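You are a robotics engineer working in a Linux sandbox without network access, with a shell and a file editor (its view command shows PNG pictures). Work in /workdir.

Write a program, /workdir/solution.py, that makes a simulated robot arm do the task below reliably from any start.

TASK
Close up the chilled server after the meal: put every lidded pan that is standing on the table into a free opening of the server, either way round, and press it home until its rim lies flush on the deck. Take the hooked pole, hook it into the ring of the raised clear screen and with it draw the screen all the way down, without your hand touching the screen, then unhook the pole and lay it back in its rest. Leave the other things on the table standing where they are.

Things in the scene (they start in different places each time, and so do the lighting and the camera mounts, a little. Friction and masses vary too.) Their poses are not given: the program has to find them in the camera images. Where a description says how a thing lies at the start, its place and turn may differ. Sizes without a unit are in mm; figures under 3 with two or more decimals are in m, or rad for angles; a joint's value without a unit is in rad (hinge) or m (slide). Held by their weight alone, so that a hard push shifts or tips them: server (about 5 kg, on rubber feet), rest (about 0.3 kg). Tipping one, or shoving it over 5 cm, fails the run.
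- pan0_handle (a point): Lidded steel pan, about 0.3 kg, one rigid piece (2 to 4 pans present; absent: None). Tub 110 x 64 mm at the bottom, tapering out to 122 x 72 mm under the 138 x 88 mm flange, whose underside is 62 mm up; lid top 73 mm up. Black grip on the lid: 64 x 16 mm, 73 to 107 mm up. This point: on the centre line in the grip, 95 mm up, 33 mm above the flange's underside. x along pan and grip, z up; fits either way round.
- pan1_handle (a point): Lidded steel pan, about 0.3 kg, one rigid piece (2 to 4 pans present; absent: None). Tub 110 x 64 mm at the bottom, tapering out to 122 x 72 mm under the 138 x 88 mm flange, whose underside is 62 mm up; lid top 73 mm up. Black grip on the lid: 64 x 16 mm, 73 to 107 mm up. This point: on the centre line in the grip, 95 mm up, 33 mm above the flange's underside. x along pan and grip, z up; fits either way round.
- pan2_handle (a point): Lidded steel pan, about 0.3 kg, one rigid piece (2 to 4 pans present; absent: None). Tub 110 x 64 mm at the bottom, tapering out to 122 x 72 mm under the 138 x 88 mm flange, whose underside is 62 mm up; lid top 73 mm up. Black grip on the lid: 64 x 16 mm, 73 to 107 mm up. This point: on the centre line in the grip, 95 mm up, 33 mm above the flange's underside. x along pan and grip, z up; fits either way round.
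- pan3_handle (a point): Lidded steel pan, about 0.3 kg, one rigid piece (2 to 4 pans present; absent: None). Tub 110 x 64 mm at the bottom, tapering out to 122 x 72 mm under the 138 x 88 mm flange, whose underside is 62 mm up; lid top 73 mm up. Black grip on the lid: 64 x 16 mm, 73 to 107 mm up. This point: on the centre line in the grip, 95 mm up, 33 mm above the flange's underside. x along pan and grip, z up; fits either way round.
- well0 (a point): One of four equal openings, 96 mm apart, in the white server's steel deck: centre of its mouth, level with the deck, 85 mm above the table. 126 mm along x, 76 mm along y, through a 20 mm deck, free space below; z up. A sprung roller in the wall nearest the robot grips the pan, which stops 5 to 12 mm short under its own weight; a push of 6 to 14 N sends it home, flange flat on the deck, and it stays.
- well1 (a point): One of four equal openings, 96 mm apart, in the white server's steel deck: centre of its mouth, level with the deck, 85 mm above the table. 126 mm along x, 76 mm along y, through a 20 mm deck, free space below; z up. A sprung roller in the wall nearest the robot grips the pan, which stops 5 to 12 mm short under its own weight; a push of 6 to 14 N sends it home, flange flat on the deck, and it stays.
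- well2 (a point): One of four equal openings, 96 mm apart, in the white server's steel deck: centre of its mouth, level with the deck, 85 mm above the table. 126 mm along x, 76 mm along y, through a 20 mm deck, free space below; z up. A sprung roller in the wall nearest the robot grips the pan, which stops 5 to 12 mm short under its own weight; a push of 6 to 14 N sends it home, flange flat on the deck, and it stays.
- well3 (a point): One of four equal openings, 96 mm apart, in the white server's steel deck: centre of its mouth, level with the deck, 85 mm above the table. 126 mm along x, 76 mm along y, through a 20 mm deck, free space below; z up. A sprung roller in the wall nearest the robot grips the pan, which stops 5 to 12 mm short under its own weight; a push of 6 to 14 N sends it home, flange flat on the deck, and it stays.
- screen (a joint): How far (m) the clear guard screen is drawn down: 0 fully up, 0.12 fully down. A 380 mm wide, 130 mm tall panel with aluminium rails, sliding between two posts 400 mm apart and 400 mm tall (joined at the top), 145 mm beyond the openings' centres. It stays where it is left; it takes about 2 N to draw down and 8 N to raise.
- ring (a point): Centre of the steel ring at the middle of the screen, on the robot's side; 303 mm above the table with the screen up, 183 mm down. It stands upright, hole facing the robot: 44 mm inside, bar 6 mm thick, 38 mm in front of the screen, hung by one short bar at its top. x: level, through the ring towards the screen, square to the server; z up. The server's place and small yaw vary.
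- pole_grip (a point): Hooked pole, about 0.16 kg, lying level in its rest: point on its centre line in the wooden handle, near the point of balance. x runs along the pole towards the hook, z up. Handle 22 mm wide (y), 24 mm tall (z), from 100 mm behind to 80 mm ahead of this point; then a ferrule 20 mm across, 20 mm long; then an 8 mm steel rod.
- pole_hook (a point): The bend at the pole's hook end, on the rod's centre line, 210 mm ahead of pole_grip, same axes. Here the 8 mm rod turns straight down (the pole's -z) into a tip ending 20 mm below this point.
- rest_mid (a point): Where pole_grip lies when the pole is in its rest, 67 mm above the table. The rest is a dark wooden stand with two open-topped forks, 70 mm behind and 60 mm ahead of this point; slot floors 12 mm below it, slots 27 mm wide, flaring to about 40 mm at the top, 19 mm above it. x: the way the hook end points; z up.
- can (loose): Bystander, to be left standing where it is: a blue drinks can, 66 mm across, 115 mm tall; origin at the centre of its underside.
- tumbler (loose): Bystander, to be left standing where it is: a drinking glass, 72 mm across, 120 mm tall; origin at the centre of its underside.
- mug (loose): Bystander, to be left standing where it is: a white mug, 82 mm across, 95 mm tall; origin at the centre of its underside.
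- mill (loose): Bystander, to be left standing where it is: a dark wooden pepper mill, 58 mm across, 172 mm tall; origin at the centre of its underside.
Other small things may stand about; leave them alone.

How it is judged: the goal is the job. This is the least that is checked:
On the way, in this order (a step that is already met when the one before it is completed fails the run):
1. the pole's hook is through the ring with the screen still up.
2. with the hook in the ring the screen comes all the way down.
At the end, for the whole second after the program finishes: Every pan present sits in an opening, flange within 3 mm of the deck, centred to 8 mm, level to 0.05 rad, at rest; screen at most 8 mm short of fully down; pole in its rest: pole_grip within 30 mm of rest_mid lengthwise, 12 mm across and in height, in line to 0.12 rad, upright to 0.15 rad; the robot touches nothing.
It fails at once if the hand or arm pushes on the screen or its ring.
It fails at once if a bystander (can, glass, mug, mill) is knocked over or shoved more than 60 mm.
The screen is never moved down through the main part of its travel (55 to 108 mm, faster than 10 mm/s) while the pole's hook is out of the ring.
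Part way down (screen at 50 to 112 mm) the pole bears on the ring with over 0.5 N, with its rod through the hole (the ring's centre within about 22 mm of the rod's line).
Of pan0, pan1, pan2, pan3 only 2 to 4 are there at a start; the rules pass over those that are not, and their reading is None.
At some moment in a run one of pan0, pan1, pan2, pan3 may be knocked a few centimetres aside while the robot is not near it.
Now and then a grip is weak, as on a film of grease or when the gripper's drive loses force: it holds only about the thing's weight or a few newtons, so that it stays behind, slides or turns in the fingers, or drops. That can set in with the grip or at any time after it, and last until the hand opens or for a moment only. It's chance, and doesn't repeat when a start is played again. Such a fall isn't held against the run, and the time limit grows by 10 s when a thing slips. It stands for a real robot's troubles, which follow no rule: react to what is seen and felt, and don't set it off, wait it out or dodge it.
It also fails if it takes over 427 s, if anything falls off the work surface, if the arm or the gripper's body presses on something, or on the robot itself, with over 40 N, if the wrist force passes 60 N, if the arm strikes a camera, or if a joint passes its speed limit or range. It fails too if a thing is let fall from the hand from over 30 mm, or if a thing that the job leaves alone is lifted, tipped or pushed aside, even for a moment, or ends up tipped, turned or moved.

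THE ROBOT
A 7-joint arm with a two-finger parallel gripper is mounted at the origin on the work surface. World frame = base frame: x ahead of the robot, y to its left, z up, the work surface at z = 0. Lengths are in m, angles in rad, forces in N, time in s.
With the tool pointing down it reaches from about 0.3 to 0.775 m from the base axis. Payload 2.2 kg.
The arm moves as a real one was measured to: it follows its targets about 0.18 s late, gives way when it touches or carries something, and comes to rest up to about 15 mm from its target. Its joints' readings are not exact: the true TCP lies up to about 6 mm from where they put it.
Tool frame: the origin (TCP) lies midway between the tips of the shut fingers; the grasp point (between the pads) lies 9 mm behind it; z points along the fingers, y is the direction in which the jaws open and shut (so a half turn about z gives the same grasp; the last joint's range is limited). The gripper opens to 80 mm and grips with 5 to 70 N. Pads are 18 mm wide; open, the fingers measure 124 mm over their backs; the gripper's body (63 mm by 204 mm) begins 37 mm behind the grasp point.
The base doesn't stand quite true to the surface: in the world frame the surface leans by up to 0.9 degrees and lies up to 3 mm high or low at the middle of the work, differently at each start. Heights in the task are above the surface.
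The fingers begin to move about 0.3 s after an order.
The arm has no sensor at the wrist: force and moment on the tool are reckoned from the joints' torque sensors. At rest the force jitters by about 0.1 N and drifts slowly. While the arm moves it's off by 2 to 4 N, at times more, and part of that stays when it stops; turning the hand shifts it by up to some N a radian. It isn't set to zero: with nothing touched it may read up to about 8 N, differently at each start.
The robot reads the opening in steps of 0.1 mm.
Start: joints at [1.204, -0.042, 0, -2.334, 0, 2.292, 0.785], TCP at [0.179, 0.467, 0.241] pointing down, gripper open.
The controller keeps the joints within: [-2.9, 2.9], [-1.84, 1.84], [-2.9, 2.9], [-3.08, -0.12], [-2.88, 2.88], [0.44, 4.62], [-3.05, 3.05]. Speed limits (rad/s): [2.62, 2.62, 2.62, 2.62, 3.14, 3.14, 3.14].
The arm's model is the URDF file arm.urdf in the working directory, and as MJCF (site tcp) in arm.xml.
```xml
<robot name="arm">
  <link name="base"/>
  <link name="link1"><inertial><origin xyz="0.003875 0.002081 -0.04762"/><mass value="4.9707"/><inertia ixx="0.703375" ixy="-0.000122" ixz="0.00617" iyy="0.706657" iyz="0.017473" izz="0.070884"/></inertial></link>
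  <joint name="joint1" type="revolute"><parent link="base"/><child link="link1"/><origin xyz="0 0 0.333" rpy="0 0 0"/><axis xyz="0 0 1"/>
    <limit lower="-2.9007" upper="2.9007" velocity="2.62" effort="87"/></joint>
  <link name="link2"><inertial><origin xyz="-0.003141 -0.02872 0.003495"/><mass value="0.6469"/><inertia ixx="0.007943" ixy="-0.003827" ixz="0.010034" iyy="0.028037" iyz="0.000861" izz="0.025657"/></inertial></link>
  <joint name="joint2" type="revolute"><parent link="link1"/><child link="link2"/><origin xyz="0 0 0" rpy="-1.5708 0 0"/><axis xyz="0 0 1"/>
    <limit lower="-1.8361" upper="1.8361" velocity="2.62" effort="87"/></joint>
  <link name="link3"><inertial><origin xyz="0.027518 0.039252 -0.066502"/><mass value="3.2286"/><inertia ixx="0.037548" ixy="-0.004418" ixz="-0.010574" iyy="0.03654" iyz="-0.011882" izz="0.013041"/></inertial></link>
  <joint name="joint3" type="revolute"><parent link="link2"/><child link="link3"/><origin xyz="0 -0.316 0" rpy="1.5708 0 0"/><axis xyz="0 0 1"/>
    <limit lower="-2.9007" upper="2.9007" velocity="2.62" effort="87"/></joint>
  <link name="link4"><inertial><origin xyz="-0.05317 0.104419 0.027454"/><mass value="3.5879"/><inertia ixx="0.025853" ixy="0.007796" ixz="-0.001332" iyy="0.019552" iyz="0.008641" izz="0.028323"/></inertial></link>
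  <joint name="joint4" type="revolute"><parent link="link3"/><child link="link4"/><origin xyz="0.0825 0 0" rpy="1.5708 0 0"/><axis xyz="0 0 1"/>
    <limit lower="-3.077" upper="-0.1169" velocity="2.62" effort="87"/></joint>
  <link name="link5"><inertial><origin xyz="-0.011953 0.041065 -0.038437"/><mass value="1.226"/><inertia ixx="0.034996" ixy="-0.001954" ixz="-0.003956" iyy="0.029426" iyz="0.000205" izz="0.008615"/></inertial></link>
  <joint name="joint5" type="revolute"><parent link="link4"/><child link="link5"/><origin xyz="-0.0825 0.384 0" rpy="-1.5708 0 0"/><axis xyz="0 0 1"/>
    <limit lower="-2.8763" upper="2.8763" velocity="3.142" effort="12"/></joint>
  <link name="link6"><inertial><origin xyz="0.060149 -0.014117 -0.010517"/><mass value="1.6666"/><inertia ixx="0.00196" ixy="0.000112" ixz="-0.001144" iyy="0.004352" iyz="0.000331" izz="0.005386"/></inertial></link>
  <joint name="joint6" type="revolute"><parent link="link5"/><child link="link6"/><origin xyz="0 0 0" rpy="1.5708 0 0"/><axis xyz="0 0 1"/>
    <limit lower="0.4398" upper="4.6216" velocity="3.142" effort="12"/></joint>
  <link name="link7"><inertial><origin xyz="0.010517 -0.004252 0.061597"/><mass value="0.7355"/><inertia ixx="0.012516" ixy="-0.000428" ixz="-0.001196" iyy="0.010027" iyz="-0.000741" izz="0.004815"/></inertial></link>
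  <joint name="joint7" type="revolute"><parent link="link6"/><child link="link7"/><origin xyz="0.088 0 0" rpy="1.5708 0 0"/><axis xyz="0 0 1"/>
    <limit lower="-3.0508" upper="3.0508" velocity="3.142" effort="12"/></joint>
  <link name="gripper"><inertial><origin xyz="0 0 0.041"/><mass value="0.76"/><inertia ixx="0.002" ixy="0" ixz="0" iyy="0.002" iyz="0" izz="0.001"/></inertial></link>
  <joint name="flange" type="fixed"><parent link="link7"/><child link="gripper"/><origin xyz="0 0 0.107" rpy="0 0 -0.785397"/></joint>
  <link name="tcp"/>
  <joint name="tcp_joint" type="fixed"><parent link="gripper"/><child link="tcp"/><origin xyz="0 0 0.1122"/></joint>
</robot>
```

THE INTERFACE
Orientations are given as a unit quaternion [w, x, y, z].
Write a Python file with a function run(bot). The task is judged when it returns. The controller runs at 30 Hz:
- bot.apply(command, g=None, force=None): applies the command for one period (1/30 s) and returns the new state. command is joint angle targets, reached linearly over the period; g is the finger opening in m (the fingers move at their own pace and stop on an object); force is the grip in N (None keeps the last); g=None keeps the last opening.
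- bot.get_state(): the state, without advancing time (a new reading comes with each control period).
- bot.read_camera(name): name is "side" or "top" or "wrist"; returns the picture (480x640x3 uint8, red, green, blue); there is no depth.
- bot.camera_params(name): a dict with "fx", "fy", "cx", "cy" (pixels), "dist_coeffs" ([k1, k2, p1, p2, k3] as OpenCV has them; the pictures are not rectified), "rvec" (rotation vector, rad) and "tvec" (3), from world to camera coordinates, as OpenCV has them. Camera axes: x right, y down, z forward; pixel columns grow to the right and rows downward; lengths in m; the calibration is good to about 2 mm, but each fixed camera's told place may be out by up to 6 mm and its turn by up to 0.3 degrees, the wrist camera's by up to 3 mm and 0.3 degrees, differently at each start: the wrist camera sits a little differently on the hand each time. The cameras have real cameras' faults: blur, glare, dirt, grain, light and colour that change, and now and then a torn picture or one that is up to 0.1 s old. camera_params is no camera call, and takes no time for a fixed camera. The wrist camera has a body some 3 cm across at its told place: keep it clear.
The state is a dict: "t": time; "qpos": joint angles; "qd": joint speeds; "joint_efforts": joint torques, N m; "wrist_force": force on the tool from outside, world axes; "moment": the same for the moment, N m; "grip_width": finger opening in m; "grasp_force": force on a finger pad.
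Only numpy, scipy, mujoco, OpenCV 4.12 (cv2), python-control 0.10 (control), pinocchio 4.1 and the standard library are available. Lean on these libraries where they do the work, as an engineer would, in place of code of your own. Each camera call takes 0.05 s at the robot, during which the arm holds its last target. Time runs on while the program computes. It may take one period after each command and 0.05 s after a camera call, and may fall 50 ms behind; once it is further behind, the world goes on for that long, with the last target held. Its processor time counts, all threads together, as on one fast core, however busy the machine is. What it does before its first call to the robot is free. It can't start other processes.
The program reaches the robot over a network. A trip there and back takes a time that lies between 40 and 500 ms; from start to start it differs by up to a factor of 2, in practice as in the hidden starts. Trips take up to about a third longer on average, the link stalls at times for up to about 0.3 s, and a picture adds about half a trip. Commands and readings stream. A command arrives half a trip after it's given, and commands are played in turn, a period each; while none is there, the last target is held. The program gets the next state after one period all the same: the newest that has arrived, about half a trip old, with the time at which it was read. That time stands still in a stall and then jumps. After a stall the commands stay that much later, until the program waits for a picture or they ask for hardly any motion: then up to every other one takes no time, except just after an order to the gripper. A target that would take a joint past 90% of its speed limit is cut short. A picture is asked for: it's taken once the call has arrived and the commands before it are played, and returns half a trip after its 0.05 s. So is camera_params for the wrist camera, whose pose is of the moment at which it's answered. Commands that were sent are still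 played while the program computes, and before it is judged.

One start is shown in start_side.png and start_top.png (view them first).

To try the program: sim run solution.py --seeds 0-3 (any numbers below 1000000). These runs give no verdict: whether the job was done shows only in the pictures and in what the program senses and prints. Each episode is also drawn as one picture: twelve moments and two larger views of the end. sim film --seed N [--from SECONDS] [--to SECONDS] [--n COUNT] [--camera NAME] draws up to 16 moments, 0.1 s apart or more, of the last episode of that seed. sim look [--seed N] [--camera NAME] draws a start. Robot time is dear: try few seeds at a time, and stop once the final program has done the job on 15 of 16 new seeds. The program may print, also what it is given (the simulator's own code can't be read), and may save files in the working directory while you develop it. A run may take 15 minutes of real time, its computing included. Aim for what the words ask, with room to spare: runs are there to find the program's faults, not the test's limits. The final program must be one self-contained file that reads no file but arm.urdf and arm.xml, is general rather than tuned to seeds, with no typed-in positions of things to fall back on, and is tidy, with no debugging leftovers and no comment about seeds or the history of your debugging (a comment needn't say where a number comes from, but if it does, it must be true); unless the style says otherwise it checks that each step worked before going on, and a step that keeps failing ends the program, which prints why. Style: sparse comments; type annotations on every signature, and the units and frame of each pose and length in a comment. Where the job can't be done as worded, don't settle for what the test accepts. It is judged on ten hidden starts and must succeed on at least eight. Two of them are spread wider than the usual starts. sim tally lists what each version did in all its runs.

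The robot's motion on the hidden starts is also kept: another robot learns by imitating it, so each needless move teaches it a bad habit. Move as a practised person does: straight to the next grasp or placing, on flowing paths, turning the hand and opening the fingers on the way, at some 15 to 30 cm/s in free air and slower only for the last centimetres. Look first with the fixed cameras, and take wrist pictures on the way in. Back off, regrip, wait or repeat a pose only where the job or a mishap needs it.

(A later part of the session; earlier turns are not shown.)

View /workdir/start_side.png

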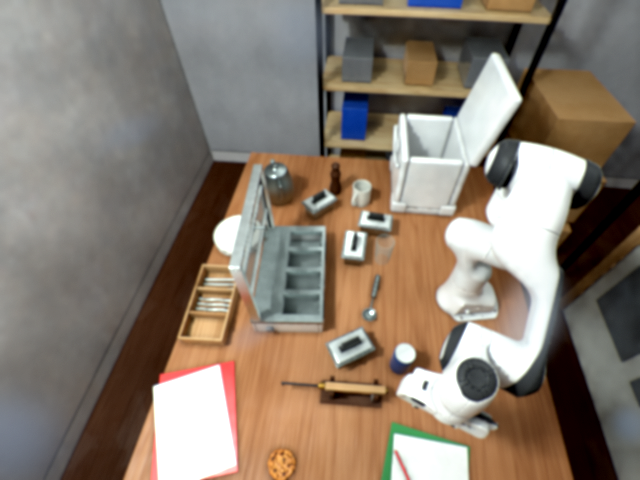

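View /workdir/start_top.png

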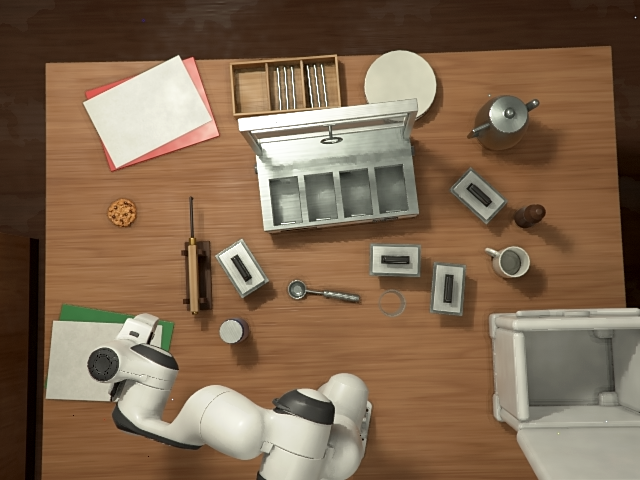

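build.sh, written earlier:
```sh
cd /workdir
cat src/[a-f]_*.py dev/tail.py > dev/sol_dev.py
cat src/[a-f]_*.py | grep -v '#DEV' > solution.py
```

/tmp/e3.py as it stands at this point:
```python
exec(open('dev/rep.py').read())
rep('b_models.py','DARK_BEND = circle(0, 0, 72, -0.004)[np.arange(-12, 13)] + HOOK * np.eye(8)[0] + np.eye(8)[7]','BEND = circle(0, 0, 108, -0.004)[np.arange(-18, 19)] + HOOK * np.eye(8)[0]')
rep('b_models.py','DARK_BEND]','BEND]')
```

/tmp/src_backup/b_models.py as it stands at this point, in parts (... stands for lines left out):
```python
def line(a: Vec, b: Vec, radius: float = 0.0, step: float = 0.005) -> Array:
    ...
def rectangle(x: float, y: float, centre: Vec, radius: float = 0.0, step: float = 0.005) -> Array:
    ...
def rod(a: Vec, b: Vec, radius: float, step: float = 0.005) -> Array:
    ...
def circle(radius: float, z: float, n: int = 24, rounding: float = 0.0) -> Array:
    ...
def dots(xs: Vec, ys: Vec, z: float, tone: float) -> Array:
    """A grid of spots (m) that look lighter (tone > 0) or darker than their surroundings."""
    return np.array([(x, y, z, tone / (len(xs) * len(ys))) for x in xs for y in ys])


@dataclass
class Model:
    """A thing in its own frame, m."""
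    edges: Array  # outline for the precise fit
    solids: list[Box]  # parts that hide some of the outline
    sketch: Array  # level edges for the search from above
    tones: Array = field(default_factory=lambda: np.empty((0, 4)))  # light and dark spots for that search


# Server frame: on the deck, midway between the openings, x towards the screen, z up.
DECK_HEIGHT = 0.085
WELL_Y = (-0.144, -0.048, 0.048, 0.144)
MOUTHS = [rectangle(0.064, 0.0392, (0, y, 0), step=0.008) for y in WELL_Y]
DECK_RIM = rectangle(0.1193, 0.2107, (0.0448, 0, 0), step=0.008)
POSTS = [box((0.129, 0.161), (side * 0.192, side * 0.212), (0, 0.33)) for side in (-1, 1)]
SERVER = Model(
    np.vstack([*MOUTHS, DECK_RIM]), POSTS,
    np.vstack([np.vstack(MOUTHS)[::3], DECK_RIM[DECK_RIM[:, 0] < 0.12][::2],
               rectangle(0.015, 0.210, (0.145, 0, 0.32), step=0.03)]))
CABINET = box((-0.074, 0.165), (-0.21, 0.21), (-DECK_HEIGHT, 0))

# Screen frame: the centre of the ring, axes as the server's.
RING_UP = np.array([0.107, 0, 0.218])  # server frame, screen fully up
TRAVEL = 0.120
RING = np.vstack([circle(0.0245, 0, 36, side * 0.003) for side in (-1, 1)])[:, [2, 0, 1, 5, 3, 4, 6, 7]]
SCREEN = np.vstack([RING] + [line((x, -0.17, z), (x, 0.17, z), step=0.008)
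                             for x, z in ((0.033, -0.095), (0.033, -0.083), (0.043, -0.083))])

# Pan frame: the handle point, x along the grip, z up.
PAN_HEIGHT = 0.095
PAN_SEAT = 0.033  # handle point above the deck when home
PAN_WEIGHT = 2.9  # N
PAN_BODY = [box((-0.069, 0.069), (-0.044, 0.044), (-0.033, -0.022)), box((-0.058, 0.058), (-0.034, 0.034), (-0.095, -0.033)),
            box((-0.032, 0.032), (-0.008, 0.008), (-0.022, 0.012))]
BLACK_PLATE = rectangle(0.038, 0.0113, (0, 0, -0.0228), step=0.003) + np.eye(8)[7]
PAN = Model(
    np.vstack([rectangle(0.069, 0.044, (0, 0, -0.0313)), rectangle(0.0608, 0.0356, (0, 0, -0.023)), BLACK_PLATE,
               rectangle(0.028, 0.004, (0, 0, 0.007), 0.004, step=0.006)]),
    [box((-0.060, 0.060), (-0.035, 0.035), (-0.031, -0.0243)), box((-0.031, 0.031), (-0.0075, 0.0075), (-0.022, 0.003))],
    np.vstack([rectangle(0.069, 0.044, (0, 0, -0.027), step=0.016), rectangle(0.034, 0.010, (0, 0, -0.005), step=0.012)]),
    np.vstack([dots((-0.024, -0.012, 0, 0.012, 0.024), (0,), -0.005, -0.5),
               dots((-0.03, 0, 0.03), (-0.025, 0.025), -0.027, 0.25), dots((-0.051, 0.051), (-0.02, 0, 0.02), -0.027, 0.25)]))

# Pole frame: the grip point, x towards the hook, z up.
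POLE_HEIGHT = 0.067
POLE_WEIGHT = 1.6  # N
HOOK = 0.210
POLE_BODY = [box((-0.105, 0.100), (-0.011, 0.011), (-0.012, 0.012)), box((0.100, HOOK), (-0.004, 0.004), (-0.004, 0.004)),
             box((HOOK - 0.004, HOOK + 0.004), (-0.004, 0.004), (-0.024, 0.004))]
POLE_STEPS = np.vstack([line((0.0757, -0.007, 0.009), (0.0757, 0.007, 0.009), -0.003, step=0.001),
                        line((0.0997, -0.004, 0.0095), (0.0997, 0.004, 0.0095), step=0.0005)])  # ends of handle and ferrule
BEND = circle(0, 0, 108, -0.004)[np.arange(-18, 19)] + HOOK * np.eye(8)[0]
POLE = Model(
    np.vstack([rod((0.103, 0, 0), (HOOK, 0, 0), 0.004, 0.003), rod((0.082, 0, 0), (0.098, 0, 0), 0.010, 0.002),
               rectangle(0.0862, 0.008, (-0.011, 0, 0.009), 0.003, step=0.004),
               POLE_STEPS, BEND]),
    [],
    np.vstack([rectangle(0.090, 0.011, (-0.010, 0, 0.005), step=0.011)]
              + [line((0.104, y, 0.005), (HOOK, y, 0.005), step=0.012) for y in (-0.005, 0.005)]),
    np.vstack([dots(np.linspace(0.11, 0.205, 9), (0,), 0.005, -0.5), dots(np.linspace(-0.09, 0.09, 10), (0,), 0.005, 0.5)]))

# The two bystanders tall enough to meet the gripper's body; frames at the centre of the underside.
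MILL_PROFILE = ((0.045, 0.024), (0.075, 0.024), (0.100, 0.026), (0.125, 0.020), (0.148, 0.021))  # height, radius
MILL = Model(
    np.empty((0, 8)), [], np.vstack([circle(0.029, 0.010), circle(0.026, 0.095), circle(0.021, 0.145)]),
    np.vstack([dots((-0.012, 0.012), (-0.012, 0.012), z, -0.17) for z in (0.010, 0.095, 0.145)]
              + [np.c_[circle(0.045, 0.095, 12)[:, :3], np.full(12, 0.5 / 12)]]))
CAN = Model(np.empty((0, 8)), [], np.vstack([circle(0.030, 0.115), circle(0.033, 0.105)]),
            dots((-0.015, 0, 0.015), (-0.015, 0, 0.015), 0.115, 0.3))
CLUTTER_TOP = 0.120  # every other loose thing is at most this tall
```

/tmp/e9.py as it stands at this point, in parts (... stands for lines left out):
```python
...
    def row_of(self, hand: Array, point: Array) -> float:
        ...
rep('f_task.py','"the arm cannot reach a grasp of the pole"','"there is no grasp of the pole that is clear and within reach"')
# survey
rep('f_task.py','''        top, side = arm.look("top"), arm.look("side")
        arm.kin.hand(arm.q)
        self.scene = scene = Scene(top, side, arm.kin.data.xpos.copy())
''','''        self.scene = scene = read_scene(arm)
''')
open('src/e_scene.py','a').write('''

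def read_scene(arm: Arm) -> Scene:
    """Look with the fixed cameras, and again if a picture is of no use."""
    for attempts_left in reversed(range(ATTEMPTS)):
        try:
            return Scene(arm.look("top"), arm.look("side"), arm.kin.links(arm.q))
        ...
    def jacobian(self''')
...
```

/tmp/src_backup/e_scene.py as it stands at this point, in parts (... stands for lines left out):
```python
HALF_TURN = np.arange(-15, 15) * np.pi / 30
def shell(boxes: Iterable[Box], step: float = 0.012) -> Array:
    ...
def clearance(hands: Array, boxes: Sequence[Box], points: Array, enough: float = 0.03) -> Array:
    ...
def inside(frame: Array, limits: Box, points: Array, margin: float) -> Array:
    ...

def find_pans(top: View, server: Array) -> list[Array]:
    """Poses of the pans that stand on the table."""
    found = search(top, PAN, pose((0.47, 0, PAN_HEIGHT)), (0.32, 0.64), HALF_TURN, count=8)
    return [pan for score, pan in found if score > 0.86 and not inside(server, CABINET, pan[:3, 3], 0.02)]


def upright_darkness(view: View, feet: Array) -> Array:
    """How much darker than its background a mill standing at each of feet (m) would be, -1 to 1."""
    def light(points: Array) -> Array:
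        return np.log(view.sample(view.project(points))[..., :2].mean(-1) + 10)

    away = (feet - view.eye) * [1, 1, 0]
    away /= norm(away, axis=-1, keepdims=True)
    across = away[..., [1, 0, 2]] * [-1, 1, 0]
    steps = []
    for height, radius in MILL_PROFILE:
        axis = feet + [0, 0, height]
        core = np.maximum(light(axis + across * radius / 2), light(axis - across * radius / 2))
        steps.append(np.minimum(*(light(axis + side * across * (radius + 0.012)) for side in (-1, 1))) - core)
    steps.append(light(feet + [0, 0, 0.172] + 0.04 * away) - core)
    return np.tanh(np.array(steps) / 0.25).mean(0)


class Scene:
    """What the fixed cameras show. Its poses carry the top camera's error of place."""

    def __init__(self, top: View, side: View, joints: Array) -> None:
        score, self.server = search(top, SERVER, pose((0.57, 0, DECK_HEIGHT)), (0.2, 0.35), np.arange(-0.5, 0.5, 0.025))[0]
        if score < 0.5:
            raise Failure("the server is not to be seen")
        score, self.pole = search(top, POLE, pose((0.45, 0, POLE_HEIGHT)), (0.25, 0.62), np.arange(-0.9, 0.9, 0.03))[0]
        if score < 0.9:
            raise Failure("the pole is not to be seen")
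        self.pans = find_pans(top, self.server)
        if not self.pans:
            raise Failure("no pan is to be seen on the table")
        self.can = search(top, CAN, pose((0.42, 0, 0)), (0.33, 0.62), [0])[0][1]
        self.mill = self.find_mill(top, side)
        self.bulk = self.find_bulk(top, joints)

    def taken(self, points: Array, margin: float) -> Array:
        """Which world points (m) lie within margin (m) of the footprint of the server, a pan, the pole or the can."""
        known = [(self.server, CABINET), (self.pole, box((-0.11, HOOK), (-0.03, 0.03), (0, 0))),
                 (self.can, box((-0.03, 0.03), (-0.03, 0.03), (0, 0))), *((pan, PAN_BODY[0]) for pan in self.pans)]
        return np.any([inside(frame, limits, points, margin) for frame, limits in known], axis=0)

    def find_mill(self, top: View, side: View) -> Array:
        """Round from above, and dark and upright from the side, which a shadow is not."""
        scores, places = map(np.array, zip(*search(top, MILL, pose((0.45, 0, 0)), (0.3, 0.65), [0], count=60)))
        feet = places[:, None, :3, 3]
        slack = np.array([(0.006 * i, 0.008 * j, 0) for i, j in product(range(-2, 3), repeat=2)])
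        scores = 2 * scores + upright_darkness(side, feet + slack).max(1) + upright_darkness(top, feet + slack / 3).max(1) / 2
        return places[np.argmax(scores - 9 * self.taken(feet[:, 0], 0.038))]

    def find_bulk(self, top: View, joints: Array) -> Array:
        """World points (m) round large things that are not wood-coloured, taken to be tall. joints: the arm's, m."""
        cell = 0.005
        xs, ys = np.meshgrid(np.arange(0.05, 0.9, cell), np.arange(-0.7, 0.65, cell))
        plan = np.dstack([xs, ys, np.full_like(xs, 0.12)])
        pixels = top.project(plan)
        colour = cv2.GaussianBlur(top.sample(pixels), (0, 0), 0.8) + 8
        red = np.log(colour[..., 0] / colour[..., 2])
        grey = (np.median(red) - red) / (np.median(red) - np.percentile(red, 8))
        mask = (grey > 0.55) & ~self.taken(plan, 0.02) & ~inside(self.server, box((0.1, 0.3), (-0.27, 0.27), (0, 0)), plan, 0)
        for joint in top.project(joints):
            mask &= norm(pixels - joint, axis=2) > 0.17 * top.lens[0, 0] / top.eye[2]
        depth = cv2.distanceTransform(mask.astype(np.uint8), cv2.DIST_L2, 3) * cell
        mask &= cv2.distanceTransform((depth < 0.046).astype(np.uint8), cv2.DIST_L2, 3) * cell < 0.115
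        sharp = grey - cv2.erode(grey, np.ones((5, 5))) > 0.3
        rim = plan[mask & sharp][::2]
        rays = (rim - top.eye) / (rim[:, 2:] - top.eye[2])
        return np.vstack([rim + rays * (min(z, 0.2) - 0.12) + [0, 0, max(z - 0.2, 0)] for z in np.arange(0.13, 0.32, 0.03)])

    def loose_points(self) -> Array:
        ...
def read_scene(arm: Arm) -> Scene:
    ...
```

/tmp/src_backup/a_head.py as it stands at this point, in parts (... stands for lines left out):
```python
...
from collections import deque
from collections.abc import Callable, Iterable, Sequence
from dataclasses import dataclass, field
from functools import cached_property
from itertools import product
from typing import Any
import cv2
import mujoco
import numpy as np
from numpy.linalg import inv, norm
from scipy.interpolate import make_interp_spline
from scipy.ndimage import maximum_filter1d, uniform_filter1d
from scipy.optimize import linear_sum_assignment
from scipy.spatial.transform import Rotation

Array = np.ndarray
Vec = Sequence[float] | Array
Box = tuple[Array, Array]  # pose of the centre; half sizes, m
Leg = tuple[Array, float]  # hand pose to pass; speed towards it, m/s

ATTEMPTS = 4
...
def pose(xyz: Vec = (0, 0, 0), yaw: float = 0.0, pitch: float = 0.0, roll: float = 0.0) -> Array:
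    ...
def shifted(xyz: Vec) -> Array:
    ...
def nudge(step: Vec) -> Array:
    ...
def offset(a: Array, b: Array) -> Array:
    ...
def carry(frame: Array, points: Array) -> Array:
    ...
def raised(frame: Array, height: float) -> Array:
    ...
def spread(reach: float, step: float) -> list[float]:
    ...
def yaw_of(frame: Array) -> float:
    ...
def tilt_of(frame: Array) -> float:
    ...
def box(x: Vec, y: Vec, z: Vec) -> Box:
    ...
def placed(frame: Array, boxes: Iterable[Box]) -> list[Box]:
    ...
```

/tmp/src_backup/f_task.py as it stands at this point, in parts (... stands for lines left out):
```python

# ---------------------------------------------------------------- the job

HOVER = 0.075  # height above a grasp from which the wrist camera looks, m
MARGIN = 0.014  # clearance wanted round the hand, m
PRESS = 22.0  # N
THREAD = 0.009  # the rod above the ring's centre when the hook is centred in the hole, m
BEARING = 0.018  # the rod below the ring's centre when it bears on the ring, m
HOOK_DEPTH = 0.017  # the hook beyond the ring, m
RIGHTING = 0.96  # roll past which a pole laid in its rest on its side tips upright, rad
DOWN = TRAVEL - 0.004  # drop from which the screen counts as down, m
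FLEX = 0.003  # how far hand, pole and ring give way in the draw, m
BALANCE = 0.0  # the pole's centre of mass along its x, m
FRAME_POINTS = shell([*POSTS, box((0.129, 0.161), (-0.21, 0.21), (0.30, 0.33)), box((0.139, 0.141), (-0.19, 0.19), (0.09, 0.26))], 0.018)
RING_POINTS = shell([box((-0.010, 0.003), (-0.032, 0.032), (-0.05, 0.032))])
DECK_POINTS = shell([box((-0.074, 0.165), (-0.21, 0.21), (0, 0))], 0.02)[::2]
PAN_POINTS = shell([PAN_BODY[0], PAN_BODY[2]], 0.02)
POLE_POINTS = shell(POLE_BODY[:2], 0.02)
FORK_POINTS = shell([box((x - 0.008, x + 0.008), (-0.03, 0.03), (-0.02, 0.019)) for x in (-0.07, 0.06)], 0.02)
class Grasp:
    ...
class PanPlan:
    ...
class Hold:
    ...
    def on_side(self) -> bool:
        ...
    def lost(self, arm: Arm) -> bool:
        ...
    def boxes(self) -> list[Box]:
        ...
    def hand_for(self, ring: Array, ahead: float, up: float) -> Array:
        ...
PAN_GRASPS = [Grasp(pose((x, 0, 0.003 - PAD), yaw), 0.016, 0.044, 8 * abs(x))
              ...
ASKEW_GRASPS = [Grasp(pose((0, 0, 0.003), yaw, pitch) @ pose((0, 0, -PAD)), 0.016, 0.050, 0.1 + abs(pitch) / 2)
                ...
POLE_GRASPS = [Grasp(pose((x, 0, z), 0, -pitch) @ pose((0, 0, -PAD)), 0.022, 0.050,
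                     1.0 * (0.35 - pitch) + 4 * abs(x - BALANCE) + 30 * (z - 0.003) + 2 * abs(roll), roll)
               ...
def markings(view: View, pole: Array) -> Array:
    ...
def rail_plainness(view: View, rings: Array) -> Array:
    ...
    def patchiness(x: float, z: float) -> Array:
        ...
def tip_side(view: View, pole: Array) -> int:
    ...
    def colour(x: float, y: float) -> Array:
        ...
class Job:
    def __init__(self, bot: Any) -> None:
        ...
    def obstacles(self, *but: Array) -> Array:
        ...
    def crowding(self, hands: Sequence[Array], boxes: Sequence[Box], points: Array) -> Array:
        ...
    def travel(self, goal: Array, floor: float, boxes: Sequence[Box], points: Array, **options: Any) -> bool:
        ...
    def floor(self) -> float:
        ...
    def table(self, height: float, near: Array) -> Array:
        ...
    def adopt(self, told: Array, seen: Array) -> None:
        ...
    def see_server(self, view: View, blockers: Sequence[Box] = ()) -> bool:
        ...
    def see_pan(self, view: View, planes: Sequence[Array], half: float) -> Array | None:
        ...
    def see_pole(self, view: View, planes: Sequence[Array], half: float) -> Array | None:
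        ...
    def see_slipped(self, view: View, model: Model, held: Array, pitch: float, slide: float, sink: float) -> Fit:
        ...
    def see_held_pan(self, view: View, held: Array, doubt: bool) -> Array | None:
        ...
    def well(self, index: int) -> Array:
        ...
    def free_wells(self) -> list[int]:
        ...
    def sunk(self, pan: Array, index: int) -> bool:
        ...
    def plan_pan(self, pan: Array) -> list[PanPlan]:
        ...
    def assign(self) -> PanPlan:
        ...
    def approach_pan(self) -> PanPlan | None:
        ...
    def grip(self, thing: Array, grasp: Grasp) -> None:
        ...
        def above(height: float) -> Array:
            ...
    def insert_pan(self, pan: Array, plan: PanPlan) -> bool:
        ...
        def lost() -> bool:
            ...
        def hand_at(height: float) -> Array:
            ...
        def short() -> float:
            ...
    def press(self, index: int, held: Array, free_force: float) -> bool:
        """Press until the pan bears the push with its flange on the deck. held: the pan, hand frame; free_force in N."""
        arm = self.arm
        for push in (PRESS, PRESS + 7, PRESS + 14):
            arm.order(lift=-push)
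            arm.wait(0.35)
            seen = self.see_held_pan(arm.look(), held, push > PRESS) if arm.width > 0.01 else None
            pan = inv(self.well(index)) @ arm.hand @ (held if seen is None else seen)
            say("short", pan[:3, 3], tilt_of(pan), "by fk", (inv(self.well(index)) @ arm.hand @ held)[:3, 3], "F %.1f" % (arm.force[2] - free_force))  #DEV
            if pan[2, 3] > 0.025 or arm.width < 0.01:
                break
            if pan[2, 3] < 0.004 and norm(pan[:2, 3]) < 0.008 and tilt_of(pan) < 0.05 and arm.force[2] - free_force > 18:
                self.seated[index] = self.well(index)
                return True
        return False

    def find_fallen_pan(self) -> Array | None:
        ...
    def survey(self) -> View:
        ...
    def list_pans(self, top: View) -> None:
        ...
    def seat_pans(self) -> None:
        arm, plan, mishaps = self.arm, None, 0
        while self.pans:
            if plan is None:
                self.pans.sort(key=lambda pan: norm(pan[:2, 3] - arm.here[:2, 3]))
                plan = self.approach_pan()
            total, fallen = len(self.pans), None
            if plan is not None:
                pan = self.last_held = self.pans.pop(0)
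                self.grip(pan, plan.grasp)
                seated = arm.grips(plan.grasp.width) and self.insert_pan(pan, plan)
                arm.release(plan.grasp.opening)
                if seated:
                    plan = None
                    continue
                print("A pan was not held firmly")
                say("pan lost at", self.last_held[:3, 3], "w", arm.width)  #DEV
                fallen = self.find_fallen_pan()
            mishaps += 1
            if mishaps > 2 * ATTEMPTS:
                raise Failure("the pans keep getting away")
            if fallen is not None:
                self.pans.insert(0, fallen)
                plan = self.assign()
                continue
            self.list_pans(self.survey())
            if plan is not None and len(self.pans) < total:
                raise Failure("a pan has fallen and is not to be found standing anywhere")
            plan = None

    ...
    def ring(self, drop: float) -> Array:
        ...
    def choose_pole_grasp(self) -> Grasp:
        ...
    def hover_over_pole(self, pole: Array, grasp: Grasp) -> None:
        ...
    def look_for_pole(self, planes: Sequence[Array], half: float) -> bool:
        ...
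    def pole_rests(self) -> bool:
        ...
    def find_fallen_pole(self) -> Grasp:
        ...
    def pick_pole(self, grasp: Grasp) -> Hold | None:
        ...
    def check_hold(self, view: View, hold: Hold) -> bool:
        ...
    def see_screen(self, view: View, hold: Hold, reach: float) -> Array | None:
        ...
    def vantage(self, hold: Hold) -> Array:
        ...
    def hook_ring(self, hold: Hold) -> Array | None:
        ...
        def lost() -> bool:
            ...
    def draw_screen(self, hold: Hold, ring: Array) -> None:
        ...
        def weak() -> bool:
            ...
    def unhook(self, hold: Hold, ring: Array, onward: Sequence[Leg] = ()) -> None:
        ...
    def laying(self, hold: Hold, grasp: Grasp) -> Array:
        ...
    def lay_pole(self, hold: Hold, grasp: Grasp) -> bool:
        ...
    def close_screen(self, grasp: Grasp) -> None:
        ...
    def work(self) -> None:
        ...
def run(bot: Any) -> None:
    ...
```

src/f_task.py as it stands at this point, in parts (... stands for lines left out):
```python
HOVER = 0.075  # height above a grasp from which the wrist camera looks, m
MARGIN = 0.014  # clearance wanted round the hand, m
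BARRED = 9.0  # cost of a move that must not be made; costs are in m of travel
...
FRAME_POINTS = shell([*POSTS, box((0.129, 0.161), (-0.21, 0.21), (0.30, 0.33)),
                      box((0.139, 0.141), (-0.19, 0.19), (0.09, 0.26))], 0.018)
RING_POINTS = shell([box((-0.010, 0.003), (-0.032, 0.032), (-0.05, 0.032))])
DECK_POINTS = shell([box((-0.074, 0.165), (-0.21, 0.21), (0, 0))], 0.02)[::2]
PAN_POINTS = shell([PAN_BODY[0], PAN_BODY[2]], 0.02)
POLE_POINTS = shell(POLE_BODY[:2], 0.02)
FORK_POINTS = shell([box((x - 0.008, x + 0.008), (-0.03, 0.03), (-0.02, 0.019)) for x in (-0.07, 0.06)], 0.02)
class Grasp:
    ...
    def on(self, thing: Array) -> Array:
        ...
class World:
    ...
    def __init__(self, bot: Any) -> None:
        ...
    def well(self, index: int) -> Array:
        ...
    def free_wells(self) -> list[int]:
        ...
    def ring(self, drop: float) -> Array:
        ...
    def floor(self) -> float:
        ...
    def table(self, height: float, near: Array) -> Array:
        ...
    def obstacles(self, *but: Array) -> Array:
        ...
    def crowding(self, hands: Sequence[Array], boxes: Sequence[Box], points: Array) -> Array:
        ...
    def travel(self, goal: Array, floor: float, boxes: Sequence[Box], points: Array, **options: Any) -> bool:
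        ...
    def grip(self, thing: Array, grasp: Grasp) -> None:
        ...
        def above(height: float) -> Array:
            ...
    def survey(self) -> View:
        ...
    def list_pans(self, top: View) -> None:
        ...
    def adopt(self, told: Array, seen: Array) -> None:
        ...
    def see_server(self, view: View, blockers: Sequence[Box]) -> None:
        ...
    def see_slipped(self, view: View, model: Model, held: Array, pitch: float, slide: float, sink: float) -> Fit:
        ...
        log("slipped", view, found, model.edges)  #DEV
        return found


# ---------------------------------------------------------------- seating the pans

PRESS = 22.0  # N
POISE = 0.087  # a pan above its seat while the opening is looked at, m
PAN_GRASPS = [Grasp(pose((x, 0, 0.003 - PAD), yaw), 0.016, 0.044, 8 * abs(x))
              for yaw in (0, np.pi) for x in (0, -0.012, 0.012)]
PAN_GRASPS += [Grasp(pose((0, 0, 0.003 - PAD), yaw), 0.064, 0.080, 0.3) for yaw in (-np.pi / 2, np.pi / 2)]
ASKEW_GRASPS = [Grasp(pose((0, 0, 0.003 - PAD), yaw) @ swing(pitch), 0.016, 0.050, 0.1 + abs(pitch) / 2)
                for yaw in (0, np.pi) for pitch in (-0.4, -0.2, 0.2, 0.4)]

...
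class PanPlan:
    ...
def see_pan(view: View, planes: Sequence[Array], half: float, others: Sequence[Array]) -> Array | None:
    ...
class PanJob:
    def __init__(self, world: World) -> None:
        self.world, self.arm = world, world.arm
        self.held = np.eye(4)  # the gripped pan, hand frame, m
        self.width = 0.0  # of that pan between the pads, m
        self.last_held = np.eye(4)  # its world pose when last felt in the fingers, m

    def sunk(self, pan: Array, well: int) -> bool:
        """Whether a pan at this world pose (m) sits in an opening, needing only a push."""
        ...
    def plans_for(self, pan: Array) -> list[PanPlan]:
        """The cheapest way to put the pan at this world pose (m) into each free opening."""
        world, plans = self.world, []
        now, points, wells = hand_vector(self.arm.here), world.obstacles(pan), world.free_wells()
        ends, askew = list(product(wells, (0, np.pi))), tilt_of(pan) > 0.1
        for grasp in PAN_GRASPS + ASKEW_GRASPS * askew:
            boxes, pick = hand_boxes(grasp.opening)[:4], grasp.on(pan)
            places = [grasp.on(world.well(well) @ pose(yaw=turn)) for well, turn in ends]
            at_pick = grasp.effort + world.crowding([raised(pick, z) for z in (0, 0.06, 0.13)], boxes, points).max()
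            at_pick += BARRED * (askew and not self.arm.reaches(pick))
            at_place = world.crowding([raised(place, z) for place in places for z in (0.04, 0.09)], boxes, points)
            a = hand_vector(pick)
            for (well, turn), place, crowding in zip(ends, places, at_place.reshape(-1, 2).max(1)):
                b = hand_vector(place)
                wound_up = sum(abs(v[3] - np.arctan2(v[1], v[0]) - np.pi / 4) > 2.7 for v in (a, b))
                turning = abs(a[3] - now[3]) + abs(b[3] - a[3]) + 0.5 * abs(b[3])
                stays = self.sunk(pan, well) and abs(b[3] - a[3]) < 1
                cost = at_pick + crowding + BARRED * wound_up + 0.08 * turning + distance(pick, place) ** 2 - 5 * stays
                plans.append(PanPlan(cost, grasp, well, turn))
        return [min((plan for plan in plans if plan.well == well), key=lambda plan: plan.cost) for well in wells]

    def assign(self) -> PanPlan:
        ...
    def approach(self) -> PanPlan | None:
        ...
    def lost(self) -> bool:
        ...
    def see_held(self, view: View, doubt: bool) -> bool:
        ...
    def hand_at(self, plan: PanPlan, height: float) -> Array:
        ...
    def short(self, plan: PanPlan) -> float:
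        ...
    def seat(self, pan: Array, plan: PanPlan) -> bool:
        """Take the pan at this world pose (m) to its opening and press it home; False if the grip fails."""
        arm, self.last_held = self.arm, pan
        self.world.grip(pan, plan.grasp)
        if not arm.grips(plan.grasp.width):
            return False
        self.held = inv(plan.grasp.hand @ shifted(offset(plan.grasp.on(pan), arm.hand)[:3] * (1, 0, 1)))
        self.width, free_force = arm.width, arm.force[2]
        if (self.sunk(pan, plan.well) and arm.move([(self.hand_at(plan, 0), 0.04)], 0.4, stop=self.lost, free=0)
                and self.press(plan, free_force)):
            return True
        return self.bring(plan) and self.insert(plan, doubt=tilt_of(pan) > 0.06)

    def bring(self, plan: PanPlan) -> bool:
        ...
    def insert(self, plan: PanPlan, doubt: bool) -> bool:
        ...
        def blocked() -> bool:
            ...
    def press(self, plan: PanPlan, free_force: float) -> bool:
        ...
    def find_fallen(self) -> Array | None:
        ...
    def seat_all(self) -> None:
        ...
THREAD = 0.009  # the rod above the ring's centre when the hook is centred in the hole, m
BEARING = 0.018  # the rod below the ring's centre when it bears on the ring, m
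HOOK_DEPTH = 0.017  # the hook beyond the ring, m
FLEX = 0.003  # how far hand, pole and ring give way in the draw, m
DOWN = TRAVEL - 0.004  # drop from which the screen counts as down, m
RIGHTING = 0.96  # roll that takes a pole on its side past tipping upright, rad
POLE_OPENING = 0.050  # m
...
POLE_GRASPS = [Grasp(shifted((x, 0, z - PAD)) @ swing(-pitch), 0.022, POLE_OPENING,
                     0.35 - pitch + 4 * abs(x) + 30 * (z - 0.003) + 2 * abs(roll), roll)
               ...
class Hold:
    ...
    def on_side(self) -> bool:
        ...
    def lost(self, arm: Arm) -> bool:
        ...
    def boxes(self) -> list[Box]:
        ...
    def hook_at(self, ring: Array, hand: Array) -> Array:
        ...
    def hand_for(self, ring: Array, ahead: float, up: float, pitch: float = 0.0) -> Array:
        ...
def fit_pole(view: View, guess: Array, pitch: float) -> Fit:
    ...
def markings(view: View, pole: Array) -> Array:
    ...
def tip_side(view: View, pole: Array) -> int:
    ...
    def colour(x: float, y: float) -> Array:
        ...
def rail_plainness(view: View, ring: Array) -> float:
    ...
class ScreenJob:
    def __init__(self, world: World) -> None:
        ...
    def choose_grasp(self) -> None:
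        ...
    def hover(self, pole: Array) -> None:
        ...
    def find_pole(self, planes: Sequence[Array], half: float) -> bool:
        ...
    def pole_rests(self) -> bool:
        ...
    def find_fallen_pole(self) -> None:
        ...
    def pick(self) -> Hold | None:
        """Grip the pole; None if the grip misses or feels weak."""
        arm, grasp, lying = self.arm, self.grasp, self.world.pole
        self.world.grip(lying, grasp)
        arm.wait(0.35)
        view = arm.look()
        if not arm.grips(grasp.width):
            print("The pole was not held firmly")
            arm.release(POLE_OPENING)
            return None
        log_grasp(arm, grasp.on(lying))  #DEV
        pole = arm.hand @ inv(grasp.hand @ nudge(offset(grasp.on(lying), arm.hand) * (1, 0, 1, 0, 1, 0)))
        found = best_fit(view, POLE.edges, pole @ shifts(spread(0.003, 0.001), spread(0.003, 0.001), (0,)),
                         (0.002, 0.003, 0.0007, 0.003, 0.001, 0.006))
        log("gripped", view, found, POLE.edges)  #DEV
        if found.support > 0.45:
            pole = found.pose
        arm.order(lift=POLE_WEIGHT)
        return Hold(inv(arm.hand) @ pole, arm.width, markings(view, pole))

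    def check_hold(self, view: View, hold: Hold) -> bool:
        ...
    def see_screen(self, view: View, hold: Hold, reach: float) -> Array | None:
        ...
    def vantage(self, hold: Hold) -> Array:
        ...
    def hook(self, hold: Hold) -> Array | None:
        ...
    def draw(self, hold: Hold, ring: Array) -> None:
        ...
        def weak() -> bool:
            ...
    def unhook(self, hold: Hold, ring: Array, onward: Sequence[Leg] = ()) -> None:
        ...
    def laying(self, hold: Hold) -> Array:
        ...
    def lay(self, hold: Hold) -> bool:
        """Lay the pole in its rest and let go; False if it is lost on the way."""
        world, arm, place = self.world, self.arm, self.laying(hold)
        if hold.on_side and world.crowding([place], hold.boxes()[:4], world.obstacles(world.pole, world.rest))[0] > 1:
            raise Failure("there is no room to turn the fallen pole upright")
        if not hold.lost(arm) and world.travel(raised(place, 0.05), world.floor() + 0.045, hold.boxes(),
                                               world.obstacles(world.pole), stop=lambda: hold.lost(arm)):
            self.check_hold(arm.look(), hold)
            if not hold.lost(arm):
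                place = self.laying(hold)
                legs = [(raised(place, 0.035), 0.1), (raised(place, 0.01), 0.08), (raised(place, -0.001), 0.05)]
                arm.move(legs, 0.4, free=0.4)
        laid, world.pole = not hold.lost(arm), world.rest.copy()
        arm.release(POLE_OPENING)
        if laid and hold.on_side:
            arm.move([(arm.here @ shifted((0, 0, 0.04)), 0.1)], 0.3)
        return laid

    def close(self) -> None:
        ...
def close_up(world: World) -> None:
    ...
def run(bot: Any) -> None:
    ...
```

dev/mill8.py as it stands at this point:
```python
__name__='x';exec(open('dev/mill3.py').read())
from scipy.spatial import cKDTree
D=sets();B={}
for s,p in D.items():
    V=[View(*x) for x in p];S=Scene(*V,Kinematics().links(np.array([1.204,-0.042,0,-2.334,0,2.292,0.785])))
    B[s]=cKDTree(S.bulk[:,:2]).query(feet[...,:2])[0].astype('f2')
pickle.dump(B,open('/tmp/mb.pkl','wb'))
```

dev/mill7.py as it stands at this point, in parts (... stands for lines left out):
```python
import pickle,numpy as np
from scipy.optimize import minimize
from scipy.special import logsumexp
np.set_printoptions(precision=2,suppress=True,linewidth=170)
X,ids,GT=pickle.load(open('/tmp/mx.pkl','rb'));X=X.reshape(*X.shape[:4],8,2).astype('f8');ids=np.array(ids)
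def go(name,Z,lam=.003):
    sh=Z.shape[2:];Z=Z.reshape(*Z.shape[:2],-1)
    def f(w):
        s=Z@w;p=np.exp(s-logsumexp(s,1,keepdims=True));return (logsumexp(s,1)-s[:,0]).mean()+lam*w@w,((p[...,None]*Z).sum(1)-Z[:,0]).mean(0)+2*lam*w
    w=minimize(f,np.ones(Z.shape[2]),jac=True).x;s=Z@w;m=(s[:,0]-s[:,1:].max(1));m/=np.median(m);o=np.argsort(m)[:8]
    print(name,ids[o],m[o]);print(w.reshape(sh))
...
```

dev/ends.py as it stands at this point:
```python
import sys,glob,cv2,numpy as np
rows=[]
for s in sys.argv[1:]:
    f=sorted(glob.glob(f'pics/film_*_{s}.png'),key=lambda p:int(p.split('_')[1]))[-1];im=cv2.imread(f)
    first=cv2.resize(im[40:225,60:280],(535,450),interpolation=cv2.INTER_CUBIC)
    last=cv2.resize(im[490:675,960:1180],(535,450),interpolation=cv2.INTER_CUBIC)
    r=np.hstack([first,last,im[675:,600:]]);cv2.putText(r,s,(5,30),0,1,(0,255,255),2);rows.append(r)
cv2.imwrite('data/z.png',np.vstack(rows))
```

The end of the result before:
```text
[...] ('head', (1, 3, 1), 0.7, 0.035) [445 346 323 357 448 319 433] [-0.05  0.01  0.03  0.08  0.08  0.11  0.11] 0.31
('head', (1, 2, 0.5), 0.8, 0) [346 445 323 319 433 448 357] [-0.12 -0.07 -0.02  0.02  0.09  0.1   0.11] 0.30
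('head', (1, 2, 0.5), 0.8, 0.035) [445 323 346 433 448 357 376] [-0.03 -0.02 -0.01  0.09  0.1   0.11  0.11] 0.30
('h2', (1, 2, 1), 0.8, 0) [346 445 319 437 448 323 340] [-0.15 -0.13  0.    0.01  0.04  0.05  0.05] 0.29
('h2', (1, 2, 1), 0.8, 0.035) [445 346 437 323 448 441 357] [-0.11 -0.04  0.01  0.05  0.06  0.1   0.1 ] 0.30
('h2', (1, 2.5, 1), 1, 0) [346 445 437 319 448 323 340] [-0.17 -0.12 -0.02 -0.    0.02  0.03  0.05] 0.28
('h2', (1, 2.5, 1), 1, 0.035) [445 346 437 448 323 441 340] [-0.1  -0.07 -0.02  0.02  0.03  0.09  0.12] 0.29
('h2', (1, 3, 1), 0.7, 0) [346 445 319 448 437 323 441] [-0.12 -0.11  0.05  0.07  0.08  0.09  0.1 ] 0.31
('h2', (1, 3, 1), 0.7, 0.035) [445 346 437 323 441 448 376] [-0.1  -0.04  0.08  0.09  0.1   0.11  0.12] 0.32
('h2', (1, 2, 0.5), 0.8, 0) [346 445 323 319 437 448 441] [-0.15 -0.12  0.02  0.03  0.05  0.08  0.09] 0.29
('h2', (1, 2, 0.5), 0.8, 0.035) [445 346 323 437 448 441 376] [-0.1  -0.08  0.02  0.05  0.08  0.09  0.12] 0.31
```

```bash
cd /workdir && cat dev/rep.py && cat > /tmp/ed.py <<'E'
import re
def rep(f,a,b):
    s=open('src/'+f).read();assert s.count(a)==1,(f,a,s.count(a));open('src/'+f,'w').write(s.replace(a,b))
def between(f,a,b,new):
    s=open('src/'+f).read();i=s.index(a);j=s.index(b,i);open('src/'+f,'w').write(s[:i]+new+s[j:])
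between('b_models.py','MILL_PROFILE =','CAN = Model','''# Places on the mill's outline: height, radius, and angle (rad) from its top as seen in a picture.
MILL_RIM = [(0.040, 0.025, np.pi / 2), (0.075, 0.022, np.pi / 2), (0.100, 0.026, np.pi / 2),
            (0.150, 0.021, np.pi / 2), (0.150, 0.021, 0.96), (0.150, 0.021, 0.31)]
''')
between('e_scene.py','def upright_darkness','class Scene:','''def mill_likeness(view: View, feet: Array) -> Array:
    """How well the picture shows a mill on each of a grid of world points (m), -1 to 1.

    Its outline is an edge, darker inside, and also more purple inside, which shadows and steel are not.
    """
    def unit(vectors: Array) -> Array:
        return vectors / (norm(vectors, axis=-1, keepdims=True) + 1e-9)

    def read(chart: Array, pixels: Array) -> Array:
        return cv2.remap(chart, pixels.astype(np.float32), None, cv2.INTER_LINEAR, borderMode=cv2.BORDER_REPLICATE)

    tint = np.log(view.image + 8)
    light, purple = cv2.transform(tint, np.array([[0.5, 0.5, 0]])), cv2.transform(tint, np.array([[1.0, -2, 1]]))
    purple = cv2.GaussianBlur(purple, (0, 0), 1)
    rays = feet + [0, 0, 0.1] - view.eye
    across = unit(np.cross(rays, [0, 0, 1]))
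    up, score = unit(np.cross(across, rays)), np.zeros(feet.shape[:2])
    for (height, radius, angle), side in product(MILL_RIM, (-1, 1)):
        outward = side * np.sin(angle) * across + np.cos(angle) * up
        inner, outer = (view.project(feet + [0, 0, height] + (radius + gap) * outward) for gap in (-0.006, 0.006))
        middle, step = (inner + outer) / 2, outer - inner
        (u, v), edge = np.moveaxis(unit(step), -1, 0), read(view.directions, middle)
        score += 0.6 * (edge[..., 0] * (u * u - v * v) + edge[..., 1] * 2 * u * v)
        score += 0.2 * np.tanh((read(light, outer) - read(light, inner)) / 0.15)
        score += 0.2 * np.tanh((read(purple, middle - step) - read(purple, middle + step)) / 0.06)
    return score / (2 * len(MILL_RIM))


''')
rep('e_scene.py','''        self.mill = self.find_mill(top, side)
        self.bulk = self.find_bulk(top, joints)
''','''        self.bulk = self.find_bulk(top, joints)
        self.mill = self.find_mill(top, side)
''')
between('e_scene.py','    def find_mill','    def find_bulk','''    def find_mill(self, top: View, side: View) -> Array:
        """World pose (m) on which both cameras best agree, to within their errors of place."""
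        xs, ys = np.meshgrid(np.arange(0.15, 0.79, 0.005), np.arange(-0.68, 0.68, 0.005))
        feet = np.dstack([xs, ys, np.zeros_like(xs)])
        play = cv2.getStructuringElement(cv2.MORPH_ELLIPSE, (7, 7))
        by_bulk = np.isfinite(KDTree(self.bulk[:, :2]).query(feet[..., :2], distance_upper_bound=0.035)[0])
        score = mill_likeness(top, feet) + 0.7 * cv2.dilate(mill_likeness(side, feet), play)
        return shifted(feet.reshape(-1, 3)[np.argmax(score - 0.25 * by_bulk - 9 * self.taken(feet, 0.02))])

''')
rep('a_head.py','from scipy.spatial.transform','from scipy.spatial import KDTree\nfrom scipy.spatial.transform')
rep('f_task.py','''PRESS = 22.0  # N
''','''PRESSES = ((22.0, 0.004), (29.0, 0.007))  # push, N; how high the pan may then seem to stand, m
''')
rep('f_task.py','for push in (PRESS, PRESS + 7, PRESS + 14):','for again, (push, leeway) in enumerate(PRESSES):')
rep('f_task.py','push > PRESS)','again > 0)')
rep('f_task.py','pan[2, 3] < 0.004 and','pan[2, 3] < leeway and')
rep('f_task.py','''in the fingers, m

    def sunk''','''in the fingers, m
        self.felt = np.empty((0, 3))  # world points where the hand met something unseen beside that pan, m

    def sunk''')
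rep('f_task.py','''        now, points, wells = hand_vector(self.arm.here), world.obstacles(pan), world.free_wells()
''','''        now, wells = hand_vector(self.arm.here), world.free_wells()
        points = np.vstack([world.obstacles(pan), self.felt])
''')
rep('f_task.py','''        if not arm.grips(plan.grasp.width):
            return False
        self.held = inv(plan.grasp.hand @ shifted(offset(plan.grasp.on(pan), arm.hand)[:3] * (1, 0, 1)))
''','''        gripped, miss = arm.grips(plan.grasp.width), offset(plan.grasp.on(pan), arm.hand)[:3]
        if miss[2] > 0.012 and tilt_of(pan) < 0.1:
            print("Something held the hand off a pan")
            self.felt = np.vstack([self.felt, carry(arm.hand, BODY_ENDS)])
            return False
        if not gripped:
            return False
        self.held = inv(plan.grasp.hand @ shifted(miss * (1, 0, 1)))
''')
rep('f_task.py','''POISE = 0.087''','''BODY_ENDS = np.array([(0, -0.085, 0.046), (0, 0.085, 0.046)])  # under the gripper's body; hand frame, m
POISE = 0.087''')
rep('f_task.py','''                if seated:
                    plan = None
''','''                if seated:
                    plan, self.felt = None, self.felt[:0]
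''')
rep('f_task.py','''        arm.release(POLE_OPENING)
        if laid and hold.on_side:''','''        arm.release(POLE_OPENING)
        if not laid:
            print("The pole left the fingers")
        elif hold.on_side:''')
E
python /tmp/ed.py && sh build.sh && cat > dev/mill10.py <<'E'
__name__='x';exec(open('dev/mill3.py').read())
GT=pickle.load(open('/tmp/mx.pkl','rb'))[2];out=[];T=[];J=Kinematics().links(np.array([1.204,-0.042,0,-2.334,0,2.292,0.785]));near=[]
for s,p in sets().items():
    V=[View(*x) for x in p];t=time.process_time();S=Scene(*V,J);T.append(time.process_time()-t);m=S.mill[:3,3];e=norm(m[:2]-GT[s])
    if e>.011:print(s,m,GT[s])
    near.append((min(norm(m[:2]-q[:2,3]) for q in S.pans),s))
    im=cv2.resize((V[0].image*150/np.median(V[0].image[...,0])).clip(0,255).astype('uint8')[...,::-1],None,fx=2,fy=2)
    for x in V[0].project(np.array([m,m+[0,0,.172]])):cv2.circle(im,tuple((2*x+.5).round().astype(int)),1,(0,255,0),-1)
    im=cv2.getRectSubPix(im,(96,96),tuple(map(float,2*V[0].project(m+[0,0,.09]))));cv2.putText(im,str(s),(0,10),0,.35,(0,255,255));out.append(im)
out+=[out[0]*0]*(-len(out)%20);cv2.imwrite('data/z.png',np.vstack([np.hstack(out[i:i+20]) for i in range(0,len(out),20)]));print(np.median(T),max(T),[(round(a,3),b) for a,b in sorted(near)[:15]])
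E
python dev/mill10.py
```

View /workdir/data/z.png

```text
def rep(f,a,b):
    s=open('src/'+f).read();assert a in s,a;open('src/'+f,'w').write(s.replace(a,b))
def between(f,a,b,new):
    s=open('src/'+f).read();i=s.index(a);j=s.index(b,i);open('src/'+f,'w').write(s[:i]+new+s[j:])
1031 [ 0.53 -0.49  0.  ] (np.float64(0.5200000000000004), np.float64(-0.47999999999999987))
371 [ 0.56 -0.67  0.  ] (np.float64(0.5550000000000004), np.float64(-0.655))
405 [ 0.53 -0.48  0.  ] (np.float64(0.5250000000000004), np.float64(-0.47499999999999987))
445 [0.43 0.23 0.  ] (np.float64(0.5900000000000004), np.float64(-0.585))
448 [ 0.56 -0.55  0.  ] (np.float64(0.5550000000000004), np.float64(-0.5449999999999999))
0.37776364549999997 0.5415620479999994 [(np.float64(0.1), 215), (np.float64(0.101), 2215), (np.float64(0.102), 409), (np.float64(0.105), 432), (np.float64(0.106), 433), (np.float64(0.106), 434), (np.float64(0.107), 109), (np.float64(0.107), 348), (np.float64(0.108), 414), (np.float64(0.109), 340), (np.float64(0.11), 328), (np.float64(0.112), 443), (np.float64(0.113), 363), (np.float64(0.114), 308), (np.float64(0.115), 26)]
```

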